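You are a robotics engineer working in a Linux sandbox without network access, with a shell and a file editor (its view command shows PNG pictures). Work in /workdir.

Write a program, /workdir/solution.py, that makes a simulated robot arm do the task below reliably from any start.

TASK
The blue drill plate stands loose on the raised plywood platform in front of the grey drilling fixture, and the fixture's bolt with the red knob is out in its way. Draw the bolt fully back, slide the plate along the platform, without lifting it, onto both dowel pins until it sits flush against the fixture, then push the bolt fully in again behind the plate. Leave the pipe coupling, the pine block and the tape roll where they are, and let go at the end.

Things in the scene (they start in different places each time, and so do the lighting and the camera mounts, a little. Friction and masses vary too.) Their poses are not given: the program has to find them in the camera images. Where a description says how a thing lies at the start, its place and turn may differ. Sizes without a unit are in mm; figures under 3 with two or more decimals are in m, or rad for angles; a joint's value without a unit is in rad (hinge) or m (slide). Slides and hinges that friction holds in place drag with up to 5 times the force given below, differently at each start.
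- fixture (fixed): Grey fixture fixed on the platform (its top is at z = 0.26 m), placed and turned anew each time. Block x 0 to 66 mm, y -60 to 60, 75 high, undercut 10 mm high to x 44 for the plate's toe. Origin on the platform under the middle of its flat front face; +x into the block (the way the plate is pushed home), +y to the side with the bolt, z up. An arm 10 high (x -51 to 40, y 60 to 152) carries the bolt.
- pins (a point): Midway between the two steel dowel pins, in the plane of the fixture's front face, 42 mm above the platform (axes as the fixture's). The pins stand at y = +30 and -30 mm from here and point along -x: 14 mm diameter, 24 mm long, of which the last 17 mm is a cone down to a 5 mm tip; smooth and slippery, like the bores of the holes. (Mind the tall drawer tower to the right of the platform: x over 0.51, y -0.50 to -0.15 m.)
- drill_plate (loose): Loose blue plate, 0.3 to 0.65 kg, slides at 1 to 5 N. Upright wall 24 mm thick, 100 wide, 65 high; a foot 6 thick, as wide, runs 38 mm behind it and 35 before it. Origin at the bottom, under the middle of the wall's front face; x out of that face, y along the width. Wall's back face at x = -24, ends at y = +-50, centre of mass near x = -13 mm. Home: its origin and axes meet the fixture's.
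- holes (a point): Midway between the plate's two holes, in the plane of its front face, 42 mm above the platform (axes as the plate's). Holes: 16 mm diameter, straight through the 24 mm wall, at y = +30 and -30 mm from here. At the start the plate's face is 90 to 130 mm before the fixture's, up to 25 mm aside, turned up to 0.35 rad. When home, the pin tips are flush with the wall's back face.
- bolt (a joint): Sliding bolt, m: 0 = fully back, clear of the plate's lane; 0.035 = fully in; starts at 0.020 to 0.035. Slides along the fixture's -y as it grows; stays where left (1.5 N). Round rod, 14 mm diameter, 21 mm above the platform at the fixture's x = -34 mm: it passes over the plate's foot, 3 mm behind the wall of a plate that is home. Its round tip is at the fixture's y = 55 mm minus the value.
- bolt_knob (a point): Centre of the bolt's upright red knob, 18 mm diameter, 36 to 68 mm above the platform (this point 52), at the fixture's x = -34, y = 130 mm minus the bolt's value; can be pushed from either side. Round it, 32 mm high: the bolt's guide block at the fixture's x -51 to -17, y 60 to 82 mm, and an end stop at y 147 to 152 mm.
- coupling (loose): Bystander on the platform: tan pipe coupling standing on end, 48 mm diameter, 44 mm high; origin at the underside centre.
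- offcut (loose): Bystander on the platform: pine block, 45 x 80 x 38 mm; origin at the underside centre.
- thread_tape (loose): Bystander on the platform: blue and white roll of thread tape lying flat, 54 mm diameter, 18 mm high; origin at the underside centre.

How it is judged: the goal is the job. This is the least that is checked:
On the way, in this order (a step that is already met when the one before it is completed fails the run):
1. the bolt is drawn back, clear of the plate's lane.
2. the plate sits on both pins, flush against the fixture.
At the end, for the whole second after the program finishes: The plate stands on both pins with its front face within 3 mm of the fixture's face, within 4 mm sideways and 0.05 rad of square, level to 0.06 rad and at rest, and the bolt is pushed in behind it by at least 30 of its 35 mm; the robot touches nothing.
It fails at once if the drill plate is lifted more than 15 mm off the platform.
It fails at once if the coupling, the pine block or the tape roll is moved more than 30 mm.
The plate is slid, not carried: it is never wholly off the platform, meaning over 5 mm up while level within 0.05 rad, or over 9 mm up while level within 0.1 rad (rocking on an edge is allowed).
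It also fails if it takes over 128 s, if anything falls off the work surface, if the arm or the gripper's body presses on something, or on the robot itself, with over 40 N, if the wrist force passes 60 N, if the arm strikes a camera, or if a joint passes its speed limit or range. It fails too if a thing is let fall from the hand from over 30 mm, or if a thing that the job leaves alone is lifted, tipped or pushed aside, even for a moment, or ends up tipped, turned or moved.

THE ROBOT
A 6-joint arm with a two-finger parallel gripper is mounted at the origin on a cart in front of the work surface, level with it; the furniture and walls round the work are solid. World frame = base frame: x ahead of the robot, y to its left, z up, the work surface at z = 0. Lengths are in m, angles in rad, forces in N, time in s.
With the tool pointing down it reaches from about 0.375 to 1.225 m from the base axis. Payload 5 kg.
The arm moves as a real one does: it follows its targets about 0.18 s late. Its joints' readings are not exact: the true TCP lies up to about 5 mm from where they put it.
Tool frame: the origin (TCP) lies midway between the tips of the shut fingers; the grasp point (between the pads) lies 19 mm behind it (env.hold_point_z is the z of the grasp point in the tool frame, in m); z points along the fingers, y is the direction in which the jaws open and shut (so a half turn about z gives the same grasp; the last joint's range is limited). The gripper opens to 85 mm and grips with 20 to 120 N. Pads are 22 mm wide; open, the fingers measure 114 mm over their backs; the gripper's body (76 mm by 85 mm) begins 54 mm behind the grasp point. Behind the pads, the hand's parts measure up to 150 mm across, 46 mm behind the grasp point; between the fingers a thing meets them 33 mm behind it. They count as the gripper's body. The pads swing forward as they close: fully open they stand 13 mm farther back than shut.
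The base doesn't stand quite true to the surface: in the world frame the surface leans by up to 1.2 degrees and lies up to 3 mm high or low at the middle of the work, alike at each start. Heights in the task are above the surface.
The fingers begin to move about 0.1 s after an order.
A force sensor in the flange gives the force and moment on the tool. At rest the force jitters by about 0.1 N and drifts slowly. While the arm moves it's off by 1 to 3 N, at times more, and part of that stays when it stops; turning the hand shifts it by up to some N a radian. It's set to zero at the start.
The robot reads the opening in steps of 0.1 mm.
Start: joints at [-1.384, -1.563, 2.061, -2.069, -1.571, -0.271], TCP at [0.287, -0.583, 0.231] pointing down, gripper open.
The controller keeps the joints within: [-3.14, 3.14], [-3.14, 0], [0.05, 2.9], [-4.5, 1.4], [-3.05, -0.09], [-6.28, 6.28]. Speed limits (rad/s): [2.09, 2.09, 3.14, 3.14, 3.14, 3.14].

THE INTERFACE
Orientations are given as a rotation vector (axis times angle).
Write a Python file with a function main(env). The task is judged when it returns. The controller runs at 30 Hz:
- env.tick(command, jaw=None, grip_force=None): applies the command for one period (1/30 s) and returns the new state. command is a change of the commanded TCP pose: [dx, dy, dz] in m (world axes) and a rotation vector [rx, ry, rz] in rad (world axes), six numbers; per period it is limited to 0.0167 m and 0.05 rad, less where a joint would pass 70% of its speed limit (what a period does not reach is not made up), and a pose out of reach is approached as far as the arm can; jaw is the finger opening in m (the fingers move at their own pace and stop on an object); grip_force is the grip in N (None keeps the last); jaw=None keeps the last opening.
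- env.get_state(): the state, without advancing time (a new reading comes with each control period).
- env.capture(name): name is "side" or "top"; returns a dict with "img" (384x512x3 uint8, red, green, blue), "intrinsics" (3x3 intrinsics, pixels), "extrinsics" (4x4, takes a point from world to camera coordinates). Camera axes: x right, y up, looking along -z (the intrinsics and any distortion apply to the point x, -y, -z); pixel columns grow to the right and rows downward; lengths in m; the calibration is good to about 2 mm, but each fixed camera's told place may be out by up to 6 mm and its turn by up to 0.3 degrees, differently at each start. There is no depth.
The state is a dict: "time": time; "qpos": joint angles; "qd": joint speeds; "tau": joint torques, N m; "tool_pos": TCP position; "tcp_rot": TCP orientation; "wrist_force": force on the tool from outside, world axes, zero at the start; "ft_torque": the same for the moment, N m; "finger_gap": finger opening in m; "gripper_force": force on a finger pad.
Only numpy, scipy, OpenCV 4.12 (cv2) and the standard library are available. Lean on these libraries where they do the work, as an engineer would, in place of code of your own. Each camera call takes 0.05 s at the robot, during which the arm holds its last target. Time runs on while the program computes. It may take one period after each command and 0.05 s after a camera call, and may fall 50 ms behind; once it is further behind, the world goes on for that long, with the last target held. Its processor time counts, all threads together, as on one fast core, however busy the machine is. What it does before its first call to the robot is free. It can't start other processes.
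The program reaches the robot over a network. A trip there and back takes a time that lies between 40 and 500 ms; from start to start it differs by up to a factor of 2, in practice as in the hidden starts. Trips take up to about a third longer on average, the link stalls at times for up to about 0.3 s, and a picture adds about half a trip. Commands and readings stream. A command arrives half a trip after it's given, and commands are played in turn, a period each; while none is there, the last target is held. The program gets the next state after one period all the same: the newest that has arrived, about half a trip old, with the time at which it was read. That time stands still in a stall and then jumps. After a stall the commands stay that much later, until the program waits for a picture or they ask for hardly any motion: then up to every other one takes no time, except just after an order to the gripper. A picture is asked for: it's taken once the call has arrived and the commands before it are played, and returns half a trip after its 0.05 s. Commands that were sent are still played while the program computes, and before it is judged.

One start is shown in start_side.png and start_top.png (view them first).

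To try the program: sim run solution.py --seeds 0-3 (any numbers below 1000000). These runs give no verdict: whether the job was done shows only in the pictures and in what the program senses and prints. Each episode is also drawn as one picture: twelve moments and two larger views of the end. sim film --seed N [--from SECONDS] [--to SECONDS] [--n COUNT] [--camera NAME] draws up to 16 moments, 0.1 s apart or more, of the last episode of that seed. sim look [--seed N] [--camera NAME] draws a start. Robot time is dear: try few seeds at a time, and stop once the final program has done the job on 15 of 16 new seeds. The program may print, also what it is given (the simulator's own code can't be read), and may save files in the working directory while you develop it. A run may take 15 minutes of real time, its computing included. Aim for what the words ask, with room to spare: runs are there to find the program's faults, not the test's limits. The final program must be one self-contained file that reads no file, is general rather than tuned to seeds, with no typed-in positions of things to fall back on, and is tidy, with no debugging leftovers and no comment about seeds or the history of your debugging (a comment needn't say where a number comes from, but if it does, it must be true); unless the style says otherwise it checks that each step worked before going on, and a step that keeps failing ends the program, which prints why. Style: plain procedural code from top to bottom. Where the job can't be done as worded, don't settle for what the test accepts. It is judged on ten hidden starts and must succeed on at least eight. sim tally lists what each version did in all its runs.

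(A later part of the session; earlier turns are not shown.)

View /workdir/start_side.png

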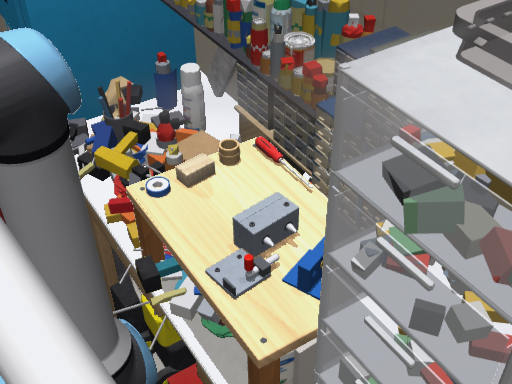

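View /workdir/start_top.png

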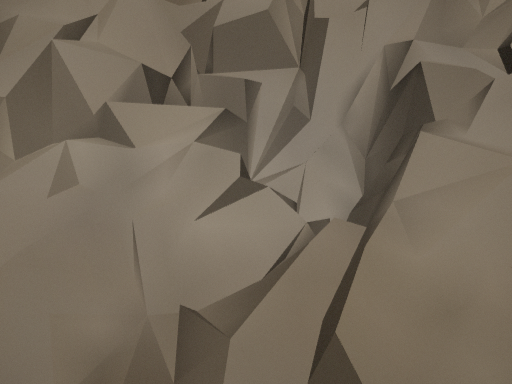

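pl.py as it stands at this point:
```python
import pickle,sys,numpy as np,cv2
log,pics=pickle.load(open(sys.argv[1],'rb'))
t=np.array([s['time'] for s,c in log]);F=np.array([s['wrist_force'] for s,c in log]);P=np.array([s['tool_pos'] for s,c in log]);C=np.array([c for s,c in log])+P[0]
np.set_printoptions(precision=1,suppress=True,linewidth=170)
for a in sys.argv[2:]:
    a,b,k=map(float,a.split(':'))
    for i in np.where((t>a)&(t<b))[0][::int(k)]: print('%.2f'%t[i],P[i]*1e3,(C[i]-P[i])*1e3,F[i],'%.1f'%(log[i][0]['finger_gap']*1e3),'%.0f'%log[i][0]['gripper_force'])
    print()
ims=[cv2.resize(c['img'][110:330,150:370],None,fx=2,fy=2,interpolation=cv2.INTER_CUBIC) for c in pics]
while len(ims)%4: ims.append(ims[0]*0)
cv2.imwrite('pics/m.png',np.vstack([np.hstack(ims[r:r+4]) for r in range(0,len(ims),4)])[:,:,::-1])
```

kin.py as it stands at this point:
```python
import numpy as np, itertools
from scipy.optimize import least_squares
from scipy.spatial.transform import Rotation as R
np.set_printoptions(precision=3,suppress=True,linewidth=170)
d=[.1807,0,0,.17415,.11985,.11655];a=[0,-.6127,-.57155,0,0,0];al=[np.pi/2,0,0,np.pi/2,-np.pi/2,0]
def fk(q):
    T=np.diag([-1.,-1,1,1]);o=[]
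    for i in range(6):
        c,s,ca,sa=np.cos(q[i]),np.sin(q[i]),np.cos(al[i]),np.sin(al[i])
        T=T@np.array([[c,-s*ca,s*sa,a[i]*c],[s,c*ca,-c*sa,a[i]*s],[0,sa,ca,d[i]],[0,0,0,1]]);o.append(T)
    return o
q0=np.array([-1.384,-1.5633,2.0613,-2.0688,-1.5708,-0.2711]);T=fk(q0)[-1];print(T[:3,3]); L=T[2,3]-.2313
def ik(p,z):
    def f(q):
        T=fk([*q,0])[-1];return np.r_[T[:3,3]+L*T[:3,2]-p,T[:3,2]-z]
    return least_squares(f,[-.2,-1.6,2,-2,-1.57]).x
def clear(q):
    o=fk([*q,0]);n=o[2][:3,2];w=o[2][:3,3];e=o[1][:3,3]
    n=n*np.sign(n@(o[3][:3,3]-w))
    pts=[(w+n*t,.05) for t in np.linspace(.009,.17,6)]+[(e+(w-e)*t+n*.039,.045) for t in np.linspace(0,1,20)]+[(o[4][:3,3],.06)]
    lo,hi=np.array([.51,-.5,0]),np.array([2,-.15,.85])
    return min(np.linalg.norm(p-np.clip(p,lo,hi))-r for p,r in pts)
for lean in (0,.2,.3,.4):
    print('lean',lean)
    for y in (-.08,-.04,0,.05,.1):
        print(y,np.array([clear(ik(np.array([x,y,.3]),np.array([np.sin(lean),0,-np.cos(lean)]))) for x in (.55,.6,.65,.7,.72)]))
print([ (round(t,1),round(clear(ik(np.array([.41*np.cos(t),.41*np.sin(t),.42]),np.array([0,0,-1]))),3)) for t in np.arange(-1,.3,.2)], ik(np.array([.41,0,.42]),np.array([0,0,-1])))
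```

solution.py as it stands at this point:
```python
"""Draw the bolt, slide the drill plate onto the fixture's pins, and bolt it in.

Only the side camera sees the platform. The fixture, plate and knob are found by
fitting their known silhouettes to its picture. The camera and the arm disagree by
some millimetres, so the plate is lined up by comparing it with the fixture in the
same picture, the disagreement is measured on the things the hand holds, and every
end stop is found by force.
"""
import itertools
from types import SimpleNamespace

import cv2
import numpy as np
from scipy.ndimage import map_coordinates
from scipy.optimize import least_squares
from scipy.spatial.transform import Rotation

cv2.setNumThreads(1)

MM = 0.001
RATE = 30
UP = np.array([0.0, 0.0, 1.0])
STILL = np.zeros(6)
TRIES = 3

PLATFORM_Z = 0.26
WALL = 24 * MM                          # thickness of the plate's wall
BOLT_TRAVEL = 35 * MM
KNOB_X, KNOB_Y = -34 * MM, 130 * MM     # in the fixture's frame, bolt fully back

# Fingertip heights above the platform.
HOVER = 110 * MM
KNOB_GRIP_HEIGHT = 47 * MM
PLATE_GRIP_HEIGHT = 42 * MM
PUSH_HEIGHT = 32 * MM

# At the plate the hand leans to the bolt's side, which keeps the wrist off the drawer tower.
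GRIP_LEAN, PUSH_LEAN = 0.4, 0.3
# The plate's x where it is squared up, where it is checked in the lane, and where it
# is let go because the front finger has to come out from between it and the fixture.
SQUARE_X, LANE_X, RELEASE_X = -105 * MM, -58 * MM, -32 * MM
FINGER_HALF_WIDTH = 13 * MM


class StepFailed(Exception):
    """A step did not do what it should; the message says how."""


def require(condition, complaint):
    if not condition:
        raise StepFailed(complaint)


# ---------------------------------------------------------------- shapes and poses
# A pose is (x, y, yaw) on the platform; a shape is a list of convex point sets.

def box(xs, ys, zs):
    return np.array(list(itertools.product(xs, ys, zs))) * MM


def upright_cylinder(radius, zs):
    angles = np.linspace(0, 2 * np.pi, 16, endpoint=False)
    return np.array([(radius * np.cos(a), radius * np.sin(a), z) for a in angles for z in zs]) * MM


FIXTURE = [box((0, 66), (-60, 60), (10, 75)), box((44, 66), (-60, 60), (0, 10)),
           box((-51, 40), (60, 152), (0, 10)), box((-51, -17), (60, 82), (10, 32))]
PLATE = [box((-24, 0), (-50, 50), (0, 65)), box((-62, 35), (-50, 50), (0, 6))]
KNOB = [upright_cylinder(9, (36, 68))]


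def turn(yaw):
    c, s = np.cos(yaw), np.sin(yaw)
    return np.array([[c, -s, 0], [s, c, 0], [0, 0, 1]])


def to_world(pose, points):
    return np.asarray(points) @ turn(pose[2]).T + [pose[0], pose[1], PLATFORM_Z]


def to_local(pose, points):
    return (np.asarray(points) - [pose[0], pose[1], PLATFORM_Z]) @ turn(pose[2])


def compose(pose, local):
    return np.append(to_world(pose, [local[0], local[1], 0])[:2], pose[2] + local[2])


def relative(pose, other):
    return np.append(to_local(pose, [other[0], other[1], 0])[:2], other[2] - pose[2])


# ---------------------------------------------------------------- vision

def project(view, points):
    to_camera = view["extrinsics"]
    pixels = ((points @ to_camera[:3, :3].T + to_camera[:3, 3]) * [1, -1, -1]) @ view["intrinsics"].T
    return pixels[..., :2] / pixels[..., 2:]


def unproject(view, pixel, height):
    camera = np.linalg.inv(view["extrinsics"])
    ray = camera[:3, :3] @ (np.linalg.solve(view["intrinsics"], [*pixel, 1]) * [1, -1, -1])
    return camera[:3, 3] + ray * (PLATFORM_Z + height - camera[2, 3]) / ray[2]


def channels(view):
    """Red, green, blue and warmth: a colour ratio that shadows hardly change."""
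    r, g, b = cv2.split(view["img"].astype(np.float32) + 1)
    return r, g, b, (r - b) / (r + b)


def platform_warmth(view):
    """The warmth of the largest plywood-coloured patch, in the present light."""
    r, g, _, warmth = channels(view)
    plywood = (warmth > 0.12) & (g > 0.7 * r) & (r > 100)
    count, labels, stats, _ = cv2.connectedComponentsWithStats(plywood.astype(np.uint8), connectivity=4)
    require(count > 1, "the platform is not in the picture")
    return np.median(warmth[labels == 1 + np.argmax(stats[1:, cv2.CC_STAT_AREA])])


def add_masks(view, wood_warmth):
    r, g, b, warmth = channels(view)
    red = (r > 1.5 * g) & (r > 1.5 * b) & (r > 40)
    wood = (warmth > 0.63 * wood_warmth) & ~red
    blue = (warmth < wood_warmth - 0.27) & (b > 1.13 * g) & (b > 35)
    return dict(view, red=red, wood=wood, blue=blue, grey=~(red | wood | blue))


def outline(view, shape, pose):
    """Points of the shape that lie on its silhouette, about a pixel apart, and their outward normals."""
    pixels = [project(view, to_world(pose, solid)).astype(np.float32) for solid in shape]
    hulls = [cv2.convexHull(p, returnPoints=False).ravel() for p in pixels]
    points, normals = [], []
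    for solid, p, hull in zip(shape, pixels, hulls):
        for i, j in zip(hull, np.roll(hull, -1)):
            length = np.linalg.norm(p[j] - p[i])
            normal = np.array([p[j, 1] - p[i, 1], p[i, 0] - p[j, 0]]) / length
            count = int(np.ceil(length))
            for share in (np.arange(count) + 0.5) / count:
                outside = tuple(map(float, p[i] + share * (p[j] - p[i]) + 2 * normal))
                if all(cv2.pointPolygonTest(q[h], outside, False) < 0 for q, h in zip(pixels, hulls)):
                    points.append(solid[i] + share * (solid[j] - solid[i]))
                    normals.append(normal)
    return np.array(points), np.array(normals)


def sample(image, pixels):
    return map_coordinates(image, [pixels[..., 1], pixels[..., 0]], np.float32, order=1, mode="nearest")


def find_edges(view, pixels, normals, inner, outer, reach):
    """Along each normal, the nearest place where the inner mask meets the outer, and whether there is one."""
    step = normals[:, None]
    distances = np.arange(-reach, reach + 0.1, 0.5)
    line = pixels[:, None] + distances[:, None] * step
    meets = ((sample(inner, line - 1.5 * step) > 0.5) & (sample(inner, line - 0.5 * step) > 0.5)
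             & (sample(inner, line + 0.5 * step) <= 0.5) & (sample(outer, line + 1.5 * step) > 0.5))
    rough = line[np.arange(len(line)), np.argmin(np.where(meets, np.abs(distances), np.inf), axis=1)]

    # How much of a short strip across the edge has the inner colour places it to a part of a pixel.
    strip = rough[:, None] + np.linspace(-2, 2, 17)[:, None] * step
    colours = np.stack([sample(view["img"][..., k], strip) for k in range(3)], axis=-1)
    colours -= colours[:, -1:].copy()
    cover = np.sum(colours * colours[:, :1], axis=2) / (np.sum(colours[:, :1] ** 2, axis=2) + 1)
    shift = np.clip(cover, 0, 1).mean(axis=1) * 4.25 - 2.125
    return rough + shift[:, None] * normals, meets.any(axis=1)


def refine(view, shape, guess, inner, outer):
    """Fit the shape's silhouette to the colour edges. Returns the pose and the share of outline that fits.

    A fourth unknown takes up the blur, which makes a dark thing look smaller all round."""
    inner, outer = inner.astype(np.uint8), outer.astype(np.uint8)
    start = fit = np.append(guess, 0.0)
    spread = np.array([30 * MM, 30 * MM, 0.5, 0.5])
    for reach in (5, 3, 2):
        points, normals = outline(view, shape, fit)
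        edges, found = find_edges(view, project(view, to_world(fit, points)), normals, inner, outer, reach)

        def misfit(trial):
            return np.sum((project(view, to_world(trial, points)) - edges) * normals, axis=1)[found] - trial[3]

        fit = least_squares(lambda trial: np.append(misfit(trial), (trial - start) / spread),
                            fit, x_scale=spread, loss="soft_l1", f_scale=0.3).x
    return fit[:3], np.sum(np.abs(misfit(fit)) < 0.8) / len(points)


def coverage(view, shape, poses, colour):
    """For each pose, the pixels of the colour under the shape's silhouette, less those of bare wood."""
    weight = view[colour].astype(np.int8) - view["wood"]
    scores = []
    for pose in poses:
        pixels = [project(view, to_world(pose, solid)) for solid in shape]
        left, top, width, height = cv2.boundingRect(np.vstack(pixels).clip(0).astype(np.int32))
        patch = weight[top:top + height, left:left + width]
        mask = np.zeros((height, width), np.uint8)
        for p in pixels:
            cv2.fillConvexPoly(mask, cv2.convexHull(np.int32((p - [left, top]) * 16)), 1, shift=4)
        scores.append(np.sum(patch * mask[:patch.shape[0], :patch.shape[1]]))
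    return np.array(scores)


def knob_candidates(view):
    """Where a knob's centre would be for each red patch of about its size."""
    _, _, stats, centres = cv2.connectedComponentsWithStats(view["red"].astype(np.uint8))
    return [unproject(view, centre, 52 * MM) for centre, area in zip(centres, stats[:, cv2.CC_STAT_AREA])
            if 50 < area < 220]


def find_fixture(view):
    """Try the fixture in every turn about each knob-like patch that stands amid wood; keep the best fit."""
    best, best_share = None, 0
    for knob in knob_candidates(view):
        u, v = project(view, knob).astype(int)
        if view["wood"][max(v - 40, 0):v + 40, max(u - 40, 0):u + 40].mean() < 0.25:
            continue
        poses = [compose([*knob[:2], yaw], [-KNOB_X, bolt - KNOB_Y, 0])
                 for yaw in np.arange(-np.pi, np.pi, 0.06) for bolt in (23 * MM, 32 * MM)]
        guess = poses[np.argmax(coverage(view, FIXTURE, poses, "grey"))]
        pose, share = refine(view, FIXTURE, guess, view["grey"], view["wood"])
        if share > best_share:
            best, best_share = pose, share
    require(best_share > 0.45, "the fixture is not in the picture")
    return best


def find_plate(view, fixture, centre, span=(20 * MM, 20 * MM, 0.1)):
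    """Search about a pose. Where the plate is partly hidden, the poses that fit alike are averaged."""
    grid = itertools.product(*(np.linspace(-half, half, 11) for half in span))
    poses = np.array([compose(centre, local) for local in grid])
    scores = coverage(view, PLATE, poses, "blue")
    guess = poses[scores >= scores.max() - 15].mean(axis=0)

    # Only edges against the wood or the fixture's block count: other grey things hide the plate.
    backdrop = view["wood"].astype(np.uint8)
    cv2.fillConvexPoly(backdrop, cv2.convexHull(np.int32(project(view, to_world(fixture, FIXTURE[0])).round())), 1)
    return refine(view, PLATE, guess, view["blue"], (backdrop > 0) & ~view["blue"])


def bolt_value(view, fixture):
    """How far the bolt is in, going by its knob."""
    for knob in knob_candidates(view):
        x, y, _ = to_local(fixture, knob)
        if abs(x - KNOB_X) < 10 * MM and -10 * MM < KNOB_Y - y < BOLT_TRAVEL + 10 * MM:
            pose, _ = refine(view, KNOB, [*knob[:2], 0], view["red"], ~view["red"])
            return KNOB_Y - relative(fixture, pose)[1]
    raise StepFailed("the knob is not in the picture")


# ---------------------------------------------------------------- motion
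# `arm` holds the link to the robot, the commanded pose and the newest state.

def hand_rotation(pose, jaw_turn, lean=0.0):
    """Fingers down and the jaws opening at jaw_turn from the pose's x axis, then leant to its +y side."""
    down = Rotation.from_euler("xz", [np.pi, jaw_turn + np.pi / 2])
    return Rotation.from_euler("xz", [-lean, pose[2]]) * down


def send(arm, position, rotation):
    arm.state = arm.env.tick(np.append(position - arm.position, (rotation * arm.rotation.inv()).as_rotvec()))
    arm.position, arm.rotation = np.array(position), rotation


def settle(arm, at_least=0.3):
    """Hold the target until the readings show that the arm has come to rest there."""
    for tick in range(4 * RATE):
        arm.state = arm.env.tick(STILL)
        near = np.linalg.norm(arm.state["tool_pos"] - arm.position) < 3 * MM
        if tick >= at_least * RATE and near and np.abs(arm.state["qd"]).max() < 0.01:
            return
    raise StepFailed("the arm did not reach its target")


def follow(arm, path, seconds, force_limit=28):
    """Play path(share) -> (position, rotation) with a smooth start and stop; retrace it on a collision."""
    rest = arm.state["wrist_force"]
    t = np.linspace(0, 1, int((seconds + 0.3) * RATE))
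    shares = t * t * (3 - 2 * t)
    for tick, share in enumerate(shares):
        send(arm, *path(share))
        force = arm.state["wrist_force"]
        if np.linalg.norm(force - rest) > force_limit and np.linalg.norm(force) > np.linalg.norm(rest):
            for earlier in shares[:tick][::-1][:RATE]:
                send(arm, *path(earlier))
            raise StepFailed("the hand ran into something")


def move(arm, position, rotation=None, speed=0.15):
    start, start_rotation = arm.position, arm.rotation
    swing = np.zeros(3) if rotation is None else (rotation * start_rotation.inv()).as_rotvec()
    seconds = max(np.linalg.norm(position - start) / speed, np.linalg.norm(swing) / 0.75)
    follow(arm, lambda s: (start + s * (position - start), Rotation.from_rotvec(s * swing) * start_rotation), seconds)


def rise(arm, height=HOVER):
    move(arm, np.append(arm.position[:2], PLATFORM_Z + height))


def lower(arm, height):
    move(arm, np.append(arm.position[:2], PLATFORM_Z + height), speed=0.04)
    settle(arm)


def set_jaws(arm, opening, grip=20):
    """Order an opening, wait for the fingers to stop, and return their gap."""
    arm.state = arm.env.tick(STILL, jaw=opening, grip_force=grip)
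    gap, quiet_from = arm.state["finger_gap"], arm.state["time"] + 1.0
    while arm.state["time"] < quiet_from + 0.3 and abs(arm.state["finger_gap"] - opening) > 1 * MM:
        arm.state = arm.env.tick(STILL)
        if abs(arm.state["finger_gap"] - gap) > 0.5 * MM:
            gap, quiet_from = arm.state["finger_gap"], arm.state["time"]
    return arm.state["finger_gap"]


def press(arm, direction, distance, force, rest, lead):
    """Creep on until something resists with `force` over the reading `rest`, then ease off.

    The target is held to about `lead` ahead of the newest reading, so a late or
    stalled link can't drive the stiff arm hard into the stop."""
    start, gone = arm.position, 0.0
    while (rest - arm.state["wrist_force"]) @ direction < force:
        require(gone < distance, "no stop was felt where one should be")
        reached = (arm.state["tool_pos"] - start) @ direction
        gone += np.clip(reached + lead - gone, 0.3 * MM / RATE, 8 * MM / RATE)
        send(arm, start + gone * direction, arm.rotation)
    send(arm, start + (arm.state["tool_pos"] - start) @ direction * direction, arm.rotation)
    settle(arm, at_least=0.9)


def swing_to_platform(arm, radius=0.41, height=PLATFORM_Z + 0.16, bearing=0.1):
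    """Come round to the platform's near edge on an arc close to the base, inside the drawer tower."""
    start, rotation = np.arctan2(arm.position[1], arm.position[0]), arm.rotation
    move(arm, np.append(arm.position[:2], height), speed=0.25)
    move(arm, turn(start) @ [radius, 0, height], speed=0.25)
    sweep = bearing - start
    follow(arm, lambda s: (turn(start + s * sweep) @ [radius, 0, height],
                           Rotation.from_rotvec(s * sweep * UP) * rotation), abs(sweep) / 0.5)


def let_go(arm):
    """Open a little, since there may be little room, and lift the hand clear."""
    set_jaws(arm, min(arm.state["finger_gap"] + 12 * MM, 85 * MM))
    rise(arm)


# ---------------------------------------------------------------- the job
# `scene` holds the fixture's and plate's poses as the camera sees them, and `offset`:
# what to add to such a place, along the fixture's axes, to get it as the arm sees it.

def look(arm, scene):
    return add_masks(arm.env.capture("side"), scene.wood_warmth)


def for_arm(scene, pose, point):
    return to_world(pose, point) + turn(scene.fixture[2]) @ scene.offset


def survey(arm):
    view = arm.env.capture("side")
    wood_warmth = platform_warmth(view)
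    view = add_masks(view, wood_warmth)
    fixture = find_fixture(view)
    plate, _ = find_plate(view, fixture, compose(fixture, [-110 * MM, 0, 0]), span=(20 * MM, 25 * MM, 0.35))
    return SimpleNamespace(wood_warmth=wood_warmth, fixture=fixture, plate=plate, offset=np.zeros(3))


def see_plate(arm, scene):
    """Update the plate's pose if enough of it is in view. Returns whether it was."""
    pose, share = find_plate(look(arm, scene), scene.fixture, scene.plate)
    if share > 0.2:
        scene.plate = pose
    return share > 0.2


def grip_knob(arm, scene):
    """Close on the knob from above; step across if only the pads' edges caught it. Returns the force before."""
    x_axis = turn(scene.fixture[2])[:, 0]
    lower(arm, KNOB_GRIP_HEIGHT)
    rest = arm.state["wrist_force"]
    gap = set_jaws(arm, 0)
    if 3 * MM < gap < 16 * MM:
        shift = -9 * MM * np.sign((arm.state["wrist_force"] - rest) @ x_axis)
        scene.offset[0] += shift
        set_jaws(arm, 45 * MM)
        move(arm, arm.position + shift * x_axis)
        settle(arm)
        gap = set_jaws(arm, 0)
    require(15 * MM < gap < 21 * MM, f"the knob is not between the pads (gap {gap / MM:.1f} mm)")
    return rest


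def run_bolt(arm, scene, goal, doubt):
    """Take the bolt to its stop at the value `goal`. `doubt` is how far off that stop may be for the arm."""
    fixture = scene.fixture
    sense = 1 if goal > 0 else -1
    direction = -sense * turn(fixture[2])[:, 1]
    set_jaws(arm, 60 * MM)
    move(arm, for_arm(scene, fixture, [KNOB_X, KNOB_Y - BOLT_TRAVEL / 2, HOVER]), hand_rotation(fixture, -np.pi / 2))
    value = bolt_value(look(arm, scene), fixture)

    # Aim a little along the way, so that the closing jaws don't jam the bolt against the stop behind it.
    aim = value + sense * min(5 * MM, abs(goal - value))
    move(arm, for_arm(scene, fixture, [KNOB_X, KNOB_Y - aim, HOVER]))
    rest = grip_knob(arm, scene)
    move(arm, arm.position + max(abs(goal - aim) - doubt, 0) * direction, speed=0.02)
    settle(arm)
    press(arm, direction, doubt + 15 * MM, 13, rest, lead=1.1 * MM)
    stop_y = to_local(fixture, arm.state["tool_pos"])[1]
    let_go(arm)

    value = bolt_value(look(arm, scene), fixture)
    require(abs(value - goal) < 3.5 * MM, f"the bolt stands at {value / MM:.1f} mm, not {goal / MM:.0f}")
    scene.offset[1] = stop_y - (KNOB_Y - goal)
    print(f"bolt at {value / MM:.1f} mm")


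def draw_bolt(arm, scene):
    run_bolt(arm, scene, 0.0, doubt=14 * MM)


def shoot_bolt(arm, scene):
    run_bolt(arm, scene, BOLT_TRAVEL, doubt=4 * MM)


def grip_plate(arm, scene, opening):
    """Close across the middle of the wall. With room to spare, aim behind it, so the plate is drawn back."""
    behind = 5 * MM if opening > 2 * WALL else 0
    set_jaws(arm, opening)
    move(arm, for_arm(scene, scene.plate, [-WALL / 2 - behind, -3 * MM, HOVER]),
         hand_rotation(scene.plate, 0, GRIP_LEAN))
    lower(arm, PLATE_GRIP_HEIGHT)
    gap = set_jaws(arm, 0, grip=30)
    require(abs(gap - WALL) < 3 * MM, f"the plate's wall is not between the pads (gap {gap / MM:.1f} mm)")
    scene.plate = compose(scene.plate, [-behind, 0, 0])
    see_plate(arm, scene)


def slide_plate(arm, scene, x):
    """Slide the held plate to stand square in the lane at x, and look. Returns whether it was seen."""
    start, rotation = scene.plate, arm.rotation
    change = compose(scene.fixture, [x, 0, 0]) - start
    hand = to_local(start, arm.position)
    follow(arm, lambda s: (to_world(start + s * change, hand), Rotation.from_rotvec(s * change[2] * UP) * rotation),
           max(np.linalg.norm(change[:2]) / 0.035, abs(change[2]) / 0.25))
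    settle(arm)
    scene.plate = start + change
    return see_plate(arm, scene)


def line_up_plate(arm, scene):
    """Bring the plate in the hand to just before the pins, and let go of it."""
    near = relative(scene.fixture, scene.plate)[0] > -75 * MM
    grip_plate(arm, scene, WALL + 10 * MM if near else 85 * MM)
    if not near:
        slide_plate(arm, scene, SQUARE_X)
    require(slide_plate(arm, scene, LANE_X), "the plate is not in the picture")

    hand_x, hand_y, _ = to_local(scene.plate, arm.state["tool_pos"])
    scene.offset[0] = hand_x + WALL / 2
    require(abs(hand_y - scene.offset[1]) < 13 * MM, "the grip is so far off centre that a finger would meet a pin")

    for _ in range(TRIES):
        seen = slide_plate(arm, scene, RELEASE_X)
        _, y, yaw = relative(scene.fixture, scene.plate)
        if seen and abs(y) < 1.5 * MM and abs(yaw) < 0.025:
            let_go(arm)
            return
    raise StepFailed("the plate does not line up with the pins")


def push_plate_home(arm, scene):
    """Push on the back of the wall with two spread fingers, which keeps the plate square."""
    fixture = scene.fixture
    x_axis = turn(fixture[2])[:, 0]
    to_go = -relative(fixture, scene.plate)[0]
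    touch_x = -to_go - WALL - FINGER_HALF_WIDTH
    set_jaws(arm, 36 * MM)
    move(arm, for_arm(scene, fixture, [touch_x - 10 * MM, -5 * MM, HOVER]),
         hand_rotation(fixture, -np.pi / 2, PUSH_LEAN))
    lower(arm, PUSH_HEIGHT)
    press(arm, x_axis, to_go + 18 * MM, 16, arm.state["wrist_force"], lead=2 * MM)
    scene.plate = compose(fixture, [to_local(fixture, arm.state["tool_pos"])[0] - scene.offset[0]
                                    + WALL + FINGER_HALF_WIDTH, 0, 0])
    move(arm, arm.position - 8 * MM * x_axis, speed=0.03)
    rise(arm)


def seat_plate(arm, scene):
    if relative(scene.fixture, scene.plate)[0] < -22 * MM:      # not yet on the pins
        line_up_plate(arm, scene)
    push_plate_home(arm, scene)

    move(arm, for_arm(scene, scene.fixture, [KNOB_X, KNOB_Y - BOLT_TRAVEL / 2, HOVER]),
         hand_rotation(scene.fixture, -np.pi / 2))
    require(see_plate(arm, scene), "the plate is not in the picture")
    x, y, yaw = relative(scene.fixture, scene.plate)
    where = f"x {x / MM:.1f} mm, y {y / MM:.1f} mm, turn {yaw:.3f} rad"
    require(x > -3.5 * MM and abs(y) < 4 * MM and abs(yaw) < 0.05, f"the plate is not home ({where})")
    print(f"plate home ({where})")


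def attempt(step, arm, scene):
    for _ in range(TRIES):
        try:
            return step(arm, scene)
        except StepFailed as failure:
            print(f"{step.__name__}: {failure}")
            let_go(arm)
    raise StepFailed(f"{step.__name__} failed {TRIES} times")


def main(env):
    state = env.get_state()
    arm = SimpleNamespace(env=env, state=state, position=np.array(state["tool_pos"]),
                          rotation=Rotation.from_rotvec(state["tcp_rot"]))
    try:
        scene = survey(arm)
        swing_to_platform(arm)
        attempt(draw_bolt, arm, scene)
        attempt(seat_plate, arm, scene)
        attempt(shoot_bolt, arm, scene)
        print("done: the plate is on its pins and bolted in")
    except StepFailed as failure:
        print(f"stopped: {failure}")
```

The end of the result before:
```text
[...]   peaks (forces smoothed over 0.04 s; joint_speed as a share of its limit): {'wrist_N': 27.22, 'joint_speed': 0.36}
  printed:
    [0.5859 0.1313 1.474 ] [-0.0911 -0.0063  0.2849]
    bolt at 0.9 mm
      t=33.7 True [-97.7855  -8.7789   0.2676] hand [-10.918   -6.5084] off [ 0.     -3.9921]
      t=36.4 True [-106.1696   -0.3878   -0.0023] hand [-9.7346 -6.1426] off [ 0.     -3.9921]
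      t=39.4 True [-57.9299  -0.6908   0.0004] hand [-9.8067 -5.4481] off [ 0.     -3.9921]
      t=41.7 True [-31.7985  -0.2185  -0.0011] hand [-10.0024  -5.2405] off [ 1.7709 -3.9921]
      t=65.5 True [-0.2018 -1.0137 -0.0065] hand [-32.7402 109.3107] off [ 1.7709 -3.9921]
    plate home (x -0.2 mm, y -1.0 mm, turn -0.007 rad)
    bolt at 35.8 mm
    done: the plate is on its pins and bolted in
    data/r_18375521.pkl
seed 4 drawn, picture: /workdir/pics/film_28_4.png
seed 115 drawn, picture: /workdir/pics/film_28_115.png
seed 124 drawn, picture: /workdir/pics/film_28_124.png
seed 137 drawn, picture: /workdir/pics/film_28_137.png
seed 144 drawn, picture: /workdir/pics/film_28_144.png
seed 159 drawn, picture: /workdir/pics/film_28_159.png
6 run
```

```bash
cd /workdir; python3 pl.py data/r_18403006.pkl 27:41:5; sim film --seed 144 --from 29 --to 41 --n 12; python3 - <<'E' | tail -32
import pickle
from kin import *
log,_=pickle.load(open('data/r_18403006.pkl','rb'))
for s,c in log[::12]:
    if 28<s['time']<41: o=fk(s['qpos']); print('%.1f'%s['time'],'%.3f'%clear(s['qpos'][:5]),o[2][:3,3],o[3][:3,3],s['tau'],s['ft_torque'])
E
```

```text
27.02 [506.   42.8 307.3] [-1.   0.3 -0.3] [ 0.2 -6.2 -0.6] 17.2 26
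27.16 [505.8  42.8 307.3] [-1.   0.3 -0.3] [ 0.4 -6.5 -0.4] 17.2 26
27.32 [505.6  42.9 307.3] [-1.   0.3 -0.3] [ 0.3 -6.4 -0.3] 17.2 26
27.57 [505.3  43.  307.3] [-0.9  0.2 -0.3] [ 0.5 -6.3 -0.6] 17.2 26
27.70 [505.2  43.  307.3] [-1.   0.3 -0.3] [ 0.4 -6.2 -0.5] 17.2 26
27.87 [505.   43.  307.3] [-1.   0.3 -0.3] [ 0.5 -6.5 -0.3] 17.2 26
28.07 [504.8  43.  307.3] [-1.   0.3 -0.3] [ 0.2 -6.3 -0.3] 17.2 26
28.23 [504.6  43.1 307.3] [-1.   0.3 -0.3] [ 0.7 -6.2 -0.4] 17.2 26
28.40 [504.5  43.1 307.3] [-1.   0.3 -0.3] [ 3.9 -6.5 -2.6] 17.2 26
28.52 [504.4  43.1 307.4] [ 0.   0.1 -0.3] [ 7.5 -6.9 -4.6] 17.2 25
28.68 [504.4  43.1 307.4] [ 0.1  0.1 -0.3] [10.9 -7.  -6.1] 17.2 25
28.82 [504.3  43.1 307.4] [ 0.1  0.1 -0.3] [13.7 -7.3 -7.5] 17.2 25
29.04 [504.5  43.1 307.4] [-0.   0.1 -0.3] [ 1.9 -5.5 -1. ] 17.2 26
29.22 [504.6  43.1 307.3] [-0.1  0.1 -0.2] [-5.7 -4.8  3.2] 17.2 26
29.39 [504.6  43.1 307.3] [-0.1  0.1 -0.3] [-6.6 -4.6  3.2] 17.2 26
29.57 [504.6  43.1 307.3] [-0.1  0.1 -0.2] [-6.5 -4.5  3.5] 17.2 26
29.64 [504.6  43.1 307.3] [-0.1  0.1 -0.2] [-6.8 -4.3  3.3] 17.2 26
29.89 [504.6  43.2 307.3] [-0.1  0.  -0.2] [-6.5 -4.7  3.5] 17.2 26
30.02 [504.5  43.2 307.1] [-0.   0.  -0.1] [-5.8 -3.9 -0. ] 25.5 0
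30.21 [504.5  43.2 307. ] [-0.  -0.   3.8] [-5.7 -3.9 -0.1] 29.2 0
30.35 [504.5  43.2 307. ] [ 0.  -0.  22.2] [-5.9 -4.1  0.1] 29.2 0
30.55 [504.5  43.2 307.1] [ 0.  -0.  45.2] [-5.7 -4.   0. ] 29.2 0
30.67 [504.4  43.2 308.7] [ 0.  -0.  59.6] [-6.2 -3.5  0.4] 29.2 0
31.52 [504.5  43.2 369.7] [-0.   0.   0.3] [-6.  -3.8  0.3] 29.2 0
31.65 [504.5  43.2 370. ] [ 0.  -0.   0.1] [-6.  -3.8  0.1] 29.2 0
31.82 [504.5  43.2 370. ] [-0.  0.  0.] [-6.  -3.9  0.1] 29.2 0
31.92 [504.5  43.2 370. ] [ 0. -0.  0.] [-6.1 -3.6  0.3] 35.1 0
32.17 [504.5  43.2 370. ] [-0. -0.  0.] [-5.9 -3.8  0.5] 71.5 0
32.35 [504.5  43.2 370. ] [ 0.1 -0.1  0.1] [-6.  -3.6  0.3] 85.0 0
32.50 [504.5  43.2 370. ] [ 2.2 -2.1  0. ] [-6.1 -3.5  0.3] 85.0 0
32.68 [504.5  43.2 370. ] [ 7.1 -6.6  0. ] [-5.7 -3.8  0.2] 85.0 0
32.86 [504.7  43.  370. ] [ 14.1 -13.    0. ] [-5.8 -4.1  0.4] 85.0 0
32.99 [506.2  41.6 370. ] [ 21.8 -20.2   0. ] [-5.6 -3.7 -0. ] 85.0 0
33.14 [509.7  38.4 370. ] [ 28.9 -26.9   0. ] [-5.6 -3.5 -0.6] 85.0 0
33.36 [518.3  30.5 370. ] [ 32.2 -29.9   0.1] [-5.8 -4.1  0.6] 85.0 0
33.45 [522.9  26.1 369.9] [ 40.  -37.2   0.1] [-5.  -4.5  0.2] 85.0 0
33.65 [534.9  15.1 370. ] [ 40.9 -38.2   0. ] [-5.  -4.9  0.1] 85.0 0
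33.83 [546.9   4.  369.9] [ 41.7 -38.9   0.1] [-4.9 -6.   1.5] 85.0 0
33.98 [557.5  -5.8 369.9] [ 43.4 -40.5   0.1] [-5.8 -4.8 -1.2] 85.0 0
34.17 [572.6 -19.8 369.9] [ 39.7 -37.1   0.1] [-4.6 -5.8  0.3] 85.0 0
34.33 [584.1 -30.5 369.9] [ 38.4 -35.9   0.2] [-4.  -7.7  0.7] 85.0 0
34.45 [593.4 -39.2 369.9] [ 37.4 -35.    0.1] [-3.5 -6.4  0.9] 85.0 0
34.68 [609.8 -54.5 369.9] [ 27.4 -25.6   0.1] [-1.8 -6.4  0.7] 85.0 0
34.84 [619.7 -63.7 369.9] [ 21.3 -20.    0.1] [-1.6 -6.7  0. ] 85.0 0
35.01 [628.5 -71.9 369.9] [ 13.5 -12.7   0.1] [-1.  -5.9  0.1] 85.0 0
35.19 [635.9 -78.8 370. ] [ 6.1 -5.7 -1.3] [-0.1 -5.9  1.7] 85.0 0
35.32 [639.3 -82.  370. ] [ 2.7 -2.5 -5.1] [-1.  -6.8  1.6] 85.0 0
35.47 [641.3 -82.9 369.7] [  0.7  -1.6 -10.6] [ 1.7 17.3  0.8] 85.0 0
35.68 [642.1 -82.9 368.2] [ -0.1  -1.6 -10.5] [-0.9 23.7  6.8] 84.9 0
35.83 [642.1 -82.9 365. ] [-0.1 -1.6 -1.1] [ 0.  22.6  3.4] 84.9 0
36.01 [642.  -82.9 359.9] [ 0.  -1.7  8.2] [-1.6 21.4  0.9] 84.9 0
36.17 [641.9 -82.8 356.9] [ 0.1 -1.7 13. ] [-3.8 22.4  1.8] 84.9 0
36.31 [641.6 -82.9 359.1] [ 0.4 -1.7 10.9] [-4.5 21.3 -3.5] 84.9 0
36.40 [641.6 -82.9 361.8] [ 0.4 -1.7  8.2] [-1.3 20.9 -3.5] 84.9 0
36.67 [641.7 -82.9 367.8] [ 0.3 -1.7  2.2] [-1.7 21.2 -1.6] 84.9 0
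36.80 [641.9 -82.9 369.1] [ 0.2 -1.7  1. ] [-0.3 21.7 -0.5] 84.9 0
36.98 [641.9 -82.9 369.3] [ 0.2 -1.7  0.3] [ 0.3 21.3 -1.3] 84.9 0
37.17 [641.9 -82.9 369.3] [ 0.2 -1.6 -2.7] [ 0.3 21.2 -1.1] 84.9 0
37.30 [641.8 -82.9 369.3] [ 0.2 -1.7 -7.7] [ 0.4 21.2 -0.9] 84.9 0
37.46 [641.8 -82.9 369.3] [  0.2  -1.7 -14.4] [-1.  22.   0.6] 84.9 0
37.67 [642.2 -82.9 367.9] [ -0.2  -1.6 -20.8] [ 0.2 23.4  4.7] 84.9 0
37.86 [642.1 -83.  363.3] [ -0.1  -1.6 -24.7] [ 0.3 24.6  7.7] 84.9 0
38.01 [642.1 -82.9 357.8] [ -0.1  -1.7 -27.8] [-0.6 23.   6.1] 84.9 0
38.17 [642.2 -82.9 351. ] [ -0.1  -1.7 -29.3] [ 3.4 22.8  1.7] 84.9 0
38.34 [642.1 -82.8 342.4] [ -0.1  -1.7 -28. ] [-1.2 23.6  3.5] 84.9 0
38.52 [642.1 -82.8 333.4] [ -0.1  -1.7 -25.2] [ 1.4 25.   1.5] 84.9 0
38.67 [642.1 -82.8 325.4] [ -0.1  -1.8 -21.4] [ 0.3 26.4  7.7] 84.9 0
38.84 [642.1 -82.7 318. ] [ -0.1  -1.8 -15.9] [-0.6 25.8  6.2] 84.9 0
38.99 [642.  -82.7 312.5] [ -0.   -1.8 -10.5] [ 1.1 25.7  5.4] 84.9 0
39.19 [642.1 -82.7 306.2] [-0.  -1.9 -4.2] [-0.4 28.1  8. ] 84.9 0
39.30 [642.1 -82.6 303.9] [-0.1 -1.9 -1.8] [ 1.6 26.6  5.2] 84.9 0
39.48 [641.8 -82.6 301.8] [ 0.2 -1.9  0.3] [-2.1 25.2  2.7] 84.9 0
39.67 [641.8 -82.6 301.3] [ 0.2 -2.   0.7] [ 3.5 23.7 -1.7] 84.9 0
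39.81 [641.8 -82.6 301.2] [ 0.2 -1.9  0.9] [ 3.5 23.7 -1.6] 84.9 0
39.98 [641.8 -82.6 301.2] [ 0.2 -1.9  0.9] [ 3.1 24.  -1.7] 84.9 0
40.11 [641.8 -82.6 301.2] [ 0.3 -1.9  0.9] [-0.3  3.9 -1.1] 84.5 0
40.34 [642.  -84.5 302. ] [ 0. -0.  0.] [-0.4 -6.1  1.2] 52.4 0
40.42 [642.  -84.5 302. ] [-0.  -0.1  0. ] [-0.2 -5.   1.5] 39.6 0
40.57 [642.1 -84.6 302.2] [-0.1  0.  -0.1] [-0.1 -5.9  0.6] 23.5 31
40.73 [642.1 -84.6 302.2] [-0.1  0.  -0.2] [-0.6 -6.   2.6] 23.5 31

picture: /workdir/pics/part_0_144.png
[(np.float64(-1.0), np.float64(0.228)), (np.float64(-0.8), np.float64(0.164)), (np.float64(-0.6), np.float64(0.112)), (np.float64(-0.4), np.float64(0.072)), (np.float64(-0.2), np.float64(0.068)), (np.float64(-0.0), np.float64(0.12)), (np.float64(0.2), np.float64(0.195))] [-0.439 -2.121  2.11  -1.56  -1.571]
28.1 0.127 [ 0.344 -0.093  0.596] [0.389 0.075 0.596] [  1.164 -15.5   -42.405  -2.425   0.225  -0.012] [-0.759 -1.492 -0.096]
28.5 0.127 [ 0.343 -0.093  0.596] [0.389 0.075 0.596] [  1.833 -18.063 -41.93   -1.109  -0.069  -0.016] [-0.966 -3.279 -0.112]
28.8 0.127 [ 0.343 -0.093  0.596] [0.389 0.075 0.596] [  2.447 -20.665 -41.422   0.214  -0.379   0.002] [-1.152 -5.062 -0.125]
29.3 0.127 [ 0.344 -0.093  0.596] [0.389 0.075 0.596] [  0.039 -12.849 -42.817  -3.842   0.232   0.038] [-0.295  0.281 -0.076]
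29.6 0.127 [ 0.344 -0.093  0.596] [0.389 0.075 0.596] [  0.073 -12.69  -42.885  -3.908   0.279  -0.004] [-0.285  0.404 -0.067]
30.1 0.127 [ 0.344 -0.093  0.596] [0.389 0.075 0.596] [ -0.34  -14.365 -44.824  -4.077  -0.029  -0.01 ] [-0.086  0.129 -0.076]
30.5 0.127 [ 0.344 -0.093  0.596] [0.389 0.075 0.596] [ -0.357 -14.317 -44.776  -4.091  -0.037   0.001] [-0.076  0.132 -0.077]
31.5 0.127 [ 0.344 -0.093  0.659] [0.389 0.075 0.659] [ -0.349 -12.754 -45.704  -4.132  -0.003  -0.036] [-0.085  0.136 -0.078]
31.9 0.126 [ 0.344 -0.093  0.659] [0.389 0.075 0.659] [ -0.338 -12.967 -46.06   -4.163  -0.033   0.008] [-0.083  0.131 -0.086]
32.3 0.126 [ 0.344 -0.093  0.659] [0.389 0.075 0.659] [ -0.291 -12.939 -45.995  -4.116  -0.009   0.036] [-0.079  0.129 -0.086]
32.7 0.127 [ 0.344 -0.093  0.659] [0.389 0.075 0.659] [ -0.34  -12.952 -45.972  -4.118   0.008  -0.015] [-0.083  0.138 -0.09 ]
33.1 0.125 [ 0.345 -0.094  0.658] [0.391 0.074 0.658] [ -0.71  -12.611 -45.957  -4.398  -0.081  -0.736] [-0.047  0.167 -0.1  ]
33.5 0.121 [ 0.348 -0.098  0.652] [0.395 0.07  0.652] [ -0.993 -13.793 -45.761  -4.382  -0.058  -0.557] [-0.009  0.217 -0.119]
33.9 0.113 [ 0.349 -0.108  0.639] [0.401 0.058 0.639] [ -1.215 -14.909 -45.775  -4.391   0.118  -0.212] [ 0.059  0.349 -0.139]
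34.3 0.085 [ 0.347 -0.128  0.621] [0.407 0.035 0.621] [ -0.885 -15.757 -45.836  -4.388   0.212   0.123] [ 0.058  0.529 -0.156]
34.7 0.048 [ 0.345 -0.154  0.606] [0.416 0.004 0.606] [  0.205 -17.95  -45.521  -4.375   0.11    0.489] [ 0.001  0.672 -0.171]
35.1 0.015 [ 0.346 -0.178  0.598] [ 0.426 -0.023  0.598] [  1.17  -21.432 -45.07   -4.432   0.133   0.826] [-0.094  0.74  -0.166]
35.5 0.002 [ 0.348 -0.188  0.595] [ 0.43  -0.034  0.595] [-13.706 -20.372 -47.678  -6.014  -4.787   0.659] [4.751 0.25  1.802]
35.9 0.001 [ 0.348 -0.188  0.588] [ 0.431 -0.035  0.588] [-18.82  -15.718 -45.079  -5.667  -5.791   0.086] [5.921 0.072 2.343]
36.3 0.001 [ 0.348 -0.188  0.585] [ 0.43  -0.035  0.585] [-16.749 -18.579 -51.372  -7.614  -4.768  -0.486] [5.987 1.967 1.71 ]
36.7 0.001 [ 0.348 -0.188  0.594] [ 0.43  -0.035  0.594] [-17.4   -16.547 -49.396  -7.215  -5.079  -0.372] [5.882 1.225 1.938]
37.1 0.001 [ 0.348 -0.188  0.595] [ 0.431 -0.035  0.595] [-16.917 -19.316 -50.39   -6.982  -5.213  -0.222] [5.68  0.71  2.051]
37.5 0.001 [ 0.348 -0.188  0.595] [ 0.43  -0.035  0.595] [-17.154 -17.978 -49.679  -6.958  -5.125  -0.247] [5.724 0.872 2.014]
37.9 0.002 [ 0.348 -0.188  0.587] [ 0.431 -0.035  0.587] [-18.169 -15.574 -47.082  -6.461  -5.609  -0.21 ] [5.932 0.81  2.056]
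38.3 0.002 [ 0.348 -0.188  0.569] [ 0.431 -0.035  0.569] [-19.709 -15.698 -45.705  -5.753  -6.002   0.04 ] [ 6.077 -0.257  2.42 ]
38.7 0.002 [ 0.348 -0.188  0.549] [ 0.431 -0.035  0.549] [-19.756 -18.329 -47.446  -6.414  -6.133  -0.077] [ 6.233 -0.081  2.555]
39.1 0.002 [ 0.348 -0.188  0.533] [ 0.43  -0.035  0.533] [-20.35  -20.598 -46.529  -5.907  -6.451   0.131] [ 6.356 -0.133  2.601]
39.5 0.002 [ 0.348 -0.188  0.527] [ 0.43  -0.035  0.527] [-19.607 -20.839 -48.844  -6.903  -5.885  -0.234] [6.492 1.033 2.225]
39.9 0.002 [ 0.348 -0.188  0.527] [ 0.43  -0.035  0.527] [-19.363 -23.531 -49.32   -6.987  -6.155  -0.045] [6.422 0.175 2.486]
40.3 0.001 [ 0.348 -0.189  0.527] [ 0.431 -0.035  0.527] [ -0.149 -23.856 -42.537  -4.558   0.376  -0.014] [-0.127  0.77  -0.165]
40.7 0.001 [ 0.348 -0.189  0.527] [ 0.431 -0.036  0.527] [ -0.339 -22.919 -41.668  -4.345   0.273  -0.017] [ 0.006  0.679 -0.169]
```

View /workdir/pics/part_0_144.png

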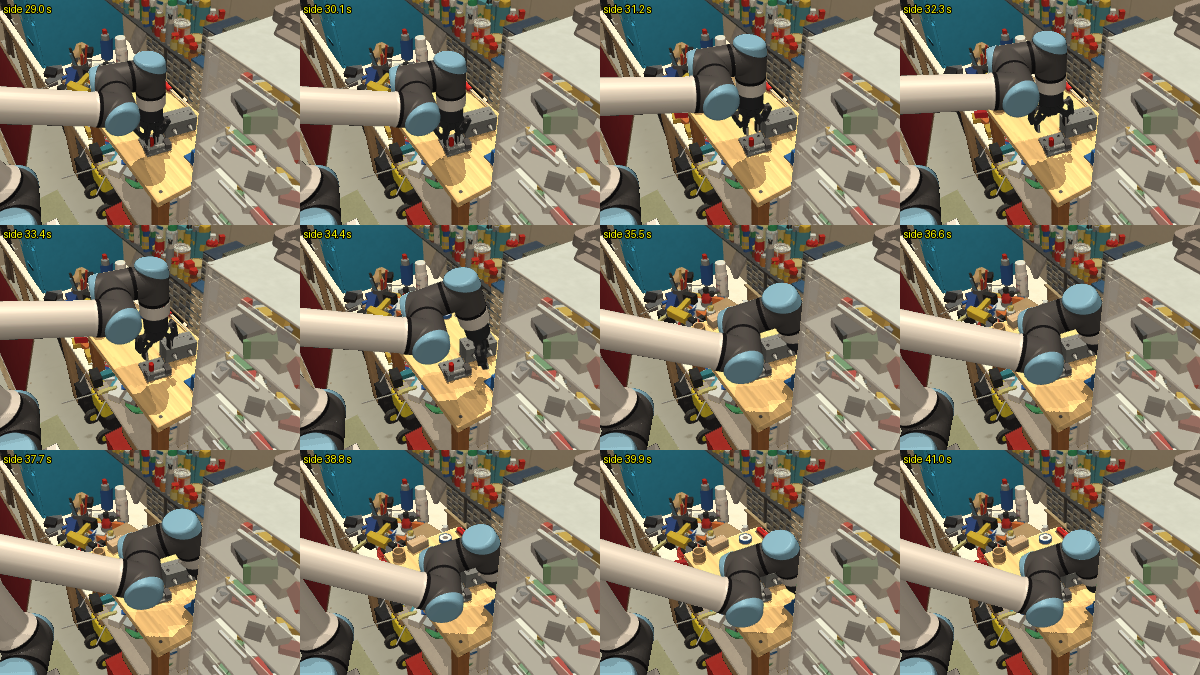

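```bash
cd /workdir; cat > mc.py <<'E'
import io,contextlib
with contextlib.redirect_stdout(io.StringIO()): from kin import *
from solution import *
lo,hi=np.array([.52,-.5,0]),np.array([2,-.157,.85])
def dist(p): return np.linalg.norm(p-np.clip(p,lo,hi))
def cl(p,Rm):
    q=ik(p,Rm[:,2]); o=fk([*q,0]);n=o[2][:3,2];w=o[2][:3,3];e=o[1][:3,3]; n=n*np.sign(n@(o[3][:3,3]-w))
    arm=min([dist(w+n*t)-.05 for t in np.linspace(.009,.17,6)]+[dist(e+(w-e)*t+n*.039)-.045 for t in np.linspace(0,1,20)])
    wr=min(dist(o[4][:3,3]+t*Rm[:,2])-.05 for t in np.linspace(-.02,.12,5))
    hand=min(dist(p+Rm@[a,b,-.065]) for a in(-.012,.012) for b in (-.075,.075))
    if hand==0: hand=min((p+Rm@[a,b,-.065])[1] for a in(-.012,.012) for b in (-.075,.075))-hi[1]
    return arm,wr,hand
rng=np.random.default_rng(0);N=500;res={}
for i in range(N):
    F=np.array([rng.uniform(.57,.655),rng.uniform(.045,.10),np.pi/2+rng.uniform(-.23,.23)])
    P=compose(F,[rng.uniform(-.13,-.09),rng.uniform(-.025,.025),rng.uniform(-.35,.35)])
    def g(lean,fix):
        Rm=hand_rotation(P,0,lean).as_matrix(); p=to_world(P,[-.017,-.003,.042])
        if fix:
            y=min((p+Rm@[a,b,-.065])[1] for a in(-.012,.012) for b in (-.075,.075))
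            p=p+turn(P[2])[:,0]*np.clip((-.148-y)/np.sin(P[2]),0,.023)
        return cl(p,Rm)
    for k,v in {'now':g(.4,0),'fix':g(.4,1),'fix.3':g(.3,1),'fix.5':g(.5,1),'push':cl(to_world(F,[-.079,-.005,.032]),hand_rotation(F,-np.pi/2,.3).as_matrix())}.items(): res.setdefault(k,[]).append([*v,*P])
for k,v in res.items():
    v=np.array(v); print(k,'share of all starts touching',(v[:,:3]<0).mean(0)*.055/.2,'min',v[:,:3].min(0))
v=np.array(res['fix']); print(v[v[:,:3].min(1)<0.002])
E
python3 mc.py
```

```text
now share of all starts touching [0.    0.012 0.029] min [ 0.017 -0.036 -0.022]
fix share of all starts touching [0.    0.006 0.001] min [ 0.032 -0.017 -0.001]
fix.3 share of all starts touching [0.    0.003 0.   ] min [ 0.013 -0.006  0.002]
fix.5 share of all starts touching [0.    0.01  0.001] min [ 0.05  -0.029 -0.002]
push share of all starts touching [0. 0. 0.] min [0.046 0.056 0.095]
[[ 0.046 -0.005  0.01   0.662 -0.049  1.983]
 [ 0.065  0.001  0.013  0.646 -0.046  1.954]
 [ 0.079 -0.011 -0.001  0.634 -0.081  1.941]
 [ 0.098 -0.013  0.008  0.605 -0.073  2.093]
 [ 0.04  -0.016  0.006  0.672 -0.075  2.047]
 [ 0.032 -0.004  0.008  0.688 -0.073  1.954]
 [ 0.098 -0.003  0.021  0.601 -0.039  2.087]
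 [ 0.048 -0.005  0.022  0.655 -0.038  2.095]
 [ 0.096 -0.01   0.009  0.603 -0.054  2.05 ]
 [ 0.052  0.     0.018  0.657 -0.042  2.004]
 [ 0.064 -0.017  0.009  0.634 -0.053  2.087]
 [ 0.069 -0.014  0.009  0.634 -0.058  2.059]
 [ 0.055 -0.013  0.015  0.644 -0.046  2.106]]
```

```bash
cd /workdir; python3 - <<'E'
s=open('solution.py').read()
def rep(a,b):
    global s
    assert s.count(a)==1,a
    s=s.replace(a,b)
rep('''# At the plate the hand leans to the bolt's side, which keeps the wrist off the drawer tower.
GRIP_LEAN, PUSH_LEAN = 0.4, 0.3
''','''TOWER_Y = -0.15                         # the drawer tower's side that faces the work
# At the plate the hand leans to the bolt's side, which keeps the wrist off the tower.
GRIP_LEAN, PUSH_LEAN = 0.4, 0.3
''')
rep('''KNOB = [upright_cylinder(9, (36, 68))]
''','''KNOB = [upright_cylinder(9, (36, 68))]
OPEN_HAND = box((-12, 12), (-75, 75), (-65,))       # its widest part, in the tool frame
''')
a=s.index("def grip_plate"); b=s.index("    gap = set_jaws(arm, 0, grip=30)")
s=s[:a]+'''def plan_plate_grip(plate, ahead):
    """The hand's rotation, and how far ahead of the wall's middle it has to come down to clear the tower."""
    # The more the plate's bolt side faces the tower, the less the hand may lean that way.
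    rotation = hand_rotation(plate, 0, GRIP_LEAN - 0.4 * max(-np.cos(plate[2]), 0))
    nearest = np.min(to_world(plate, [-WALL / 2, 0, 0])[1] + rotation.apply(OPEN_HAND)[:, 1])
    return rotation, np.clip(TOWER_Y + 4 * MM - nearest, ahead, 18 * MM)


def grip_plate(arm, scene, near):
    """Close across the wall. Near the fixture there is little room; else aim so that the plate is drawn back."""
    rotation, ahead = plan_plate_grip(scene.plate, 0 if near else -5 * MM)
    set_jaws(arm, WALL + 10 * MM if near else 85 * MM)
    move(arm, for_arm(scene, scene.plate, [ahead - WALL / 2, -3 * MM, HOVER]), rotation)
    lower(arm, PLATE_GRIP_HEIGHT)
'''+s[b:]
rep("[-behind, 0, 0]","[ahead, 0, 0]")
rep("grip_plate(arm, scene, WALL + 10 * MM if near else 85 * MM)","grip_plate(arm, scene, near)")
open('solution.py','w').write(s)
m=open('mc.py').read()
m=m[:m.index("    def g(")]+'''    Rr,ah=plan_plate_grip(P,-.005)
    res.setdefault('g',[]).append([*cl(to_world(P,[ah-.012,-.003,.042]),Rr.as_matrix()),ah])
v=np.array(res['g']); print((v[:,:3]<0).mean(0)*.055/.2,v.min(0),(v[:,3]>.01).mean()*.055/.2)
'''
open('mc2.py','w').write(m); open('mc3.py','w').write(m.replace('[.52,-.5,0]','[.51,-.5,0]').replace('-.157','-.15'))
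E
python3 mc2.py; python3 mc3.py; cat solution.py wrap.txt > dev.py; sim run dev.py --seeds 144,158,152,107
```

```text
[0. 0. 0.] [ 0.002  0.004  0.003 -0.005] 0.01815
[0.002 0.001 0.002] [-0.01  -0.003 -0.004 -0.005] 0.01815
seed 144: ran (86.57 s, 0.78 s of it while the program computed)
  peaks (forces smoothed over 0.04 s; joint_speed as a share of its limit): {'wrist_N': 27.16, 'joint_speed': 0.35}
  printed:
    [0.6408 0.0532 1.3927] [-0.1194 -0.0212  0.2191]
    bolt at 0.5 mm
      t=38.8 True [-112.4996  -21.23      0.2059] hand [-7.8049  0.6153] off [0.     2.2788]
      t=41.6 True [-104.3461   -0.606     0.003 ] hand [-8.4551  1.2469] off [0.     2.2788]
      t=44.4 True [-58.1921  -0.6282  -0.0054] hand [-8.273   1.8304] off [0.     2.2788]
      t=46.6 True [-31.895   -0.2126   0.004 ] hand [-8.3697  2.0768] off [3.1377 2.2788]
      t=70.8 True [-0.7416 -1.3558 -0.01  ] hand [-31.2764 115.8286] off [3.1377 2.2788]
    plate home (x -0.7 mm, y -1.4 mm, turn -0.010 rad)
    bolt at 35.4 mm
    done: the plate is on its pins and bolted in
    data/r_18809599.pkl
seed 158: ran (79.83 s, 0.82 s of it while the program computed)
  peaks (forces smoothed over 0.04 s; joint_speed as a share of its limit): {'wrist_N': 28.32, 'joint_speed': 0.35}
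  printed:
    [0.5839 0.0312 1.3952] [-0.1046  0.0025  0.17  ]
    bolt at 1.0 mm
      t=35.9 True [-98.4914   2.1091   0.1531] hand [-5.3853 -0.2321] off [0.     1.5019]
      t=38.2 True [-104.6048   -0.8557    0.0023] hand [-5.779  0.637] off [0.     1.5019]
      t=40.9 True [-58.4728  -0.338    0.0026] hand [-5.3037  0.989 ] off [0.     1.5019]
      t=43.2 True [-31.8904  -0.4962  -0.0011] hand [-5.415  1.479] off [6.1997 1.5019]
      t=65.1 True [ 0.221  -1.1431 -0.0047] hand [-28.5625 115.0119] off [6.1997 1.5019]
    plate home (x 0.2 mm, y -1.1 mm, turn -0.005 rad)
    bolt at 35.8 mm
    done: the plate is on its pins and bolted in
    data/r_18778168.pkl
seed 152: ran (84.94 s, 0.96 s of it while the program computed)
  peaks (forces smoothed over 0.04 s; joint_speed as a share of its limit): {'wrist_N': 29.04, 'joint_speed': 0.33}
  printed:
    [0.5974 0.0391 1.5847] [-0.1077  0.0149 -0.0902]
    bolt at 1.2 mm
      t=39.7 True [-105.6098   13.792    -0.1025] hand [-4.9553 -9.0729] off [ 0.     -6.9779]
      t=41.7 True [-104.9155    0.6086   -0.0066] hand [-4.9758 -9.7145] off [ 0.     -6.9779]
      t=44.5 True [-57.9761   0.0032   0.0012] hand [-5.0113 -9.7118] off [ 0.     -6.9779]
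      t=46.8 True [-32.2726  -0.3408   0.0007] hand [-4.7452 -9.3676] off [ 6.4905 -6.9779]
      t=69.8 True [ 0.0305 -0.5003 -0.0091] hand [-28.5004 105.7683] off [ 6.4905 -6.9779]
    plate home (x 0.0 mm, y -0.5 mm, turn -0.009 rad)
    bolt at 35.8 mm
    done: the plate is on its pins and bolted in
    data/r_18777414.pkl
seed 107: ran (76.13 s, 0.78 s of it while the program computed)
  peaks (forces smoothed over 0.04 s; joint_speed as a share of its limit): {'wrist_N': 29.17, 'joint_speed': 0.34}
  printed:
    [0.6049 0.0856 1.6788] [-0.1103 -0.0204  0.3454]
    bolt at 0.5 mm
      t=32.5 True [-116.2025  -23.9455    0.3313] hand [-12.2601  -7.842 ] off [ 0.   -6.36]
      t=35.2 True [-106.6445    0.6216    0.0109] hand [-10.7072  -8.3475] off [ 0.   -6.36]
      t=38.1 True [-58.5586  -0.1032  -0.003 ] hand [-10.1236  -8.2749] off [ 0.   -6.36]
      t=40.1 True [-32.2931  -0.4935  -0.007 ] hand [-9.7759 -7.8499] off [ 1.2157 -6.36  ]
      t=62.0 True [ 0.0906 -0.5173 -0.0057] hand [-33.4786 106.4694] off [ 1.2157 -6.36  ]
    plate home (x 0.1 mm, y -0.5 mm, turn -0.006 rad)
    bolt at 35.2 mm
    done: the plate is on its pins and bolted in
    data/r_18792589.pkl
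seed 107 drawn, picture: /workdir/pics/film_32_107.png
seed 144 drawn, picture: /workdir/pics/film_32_144.png
seed 152 drawn, picture: /workdir/pics/film_32_152.png
seed 158 drawn, picture: /workdir/pics/film_32_158.png
4 run
```

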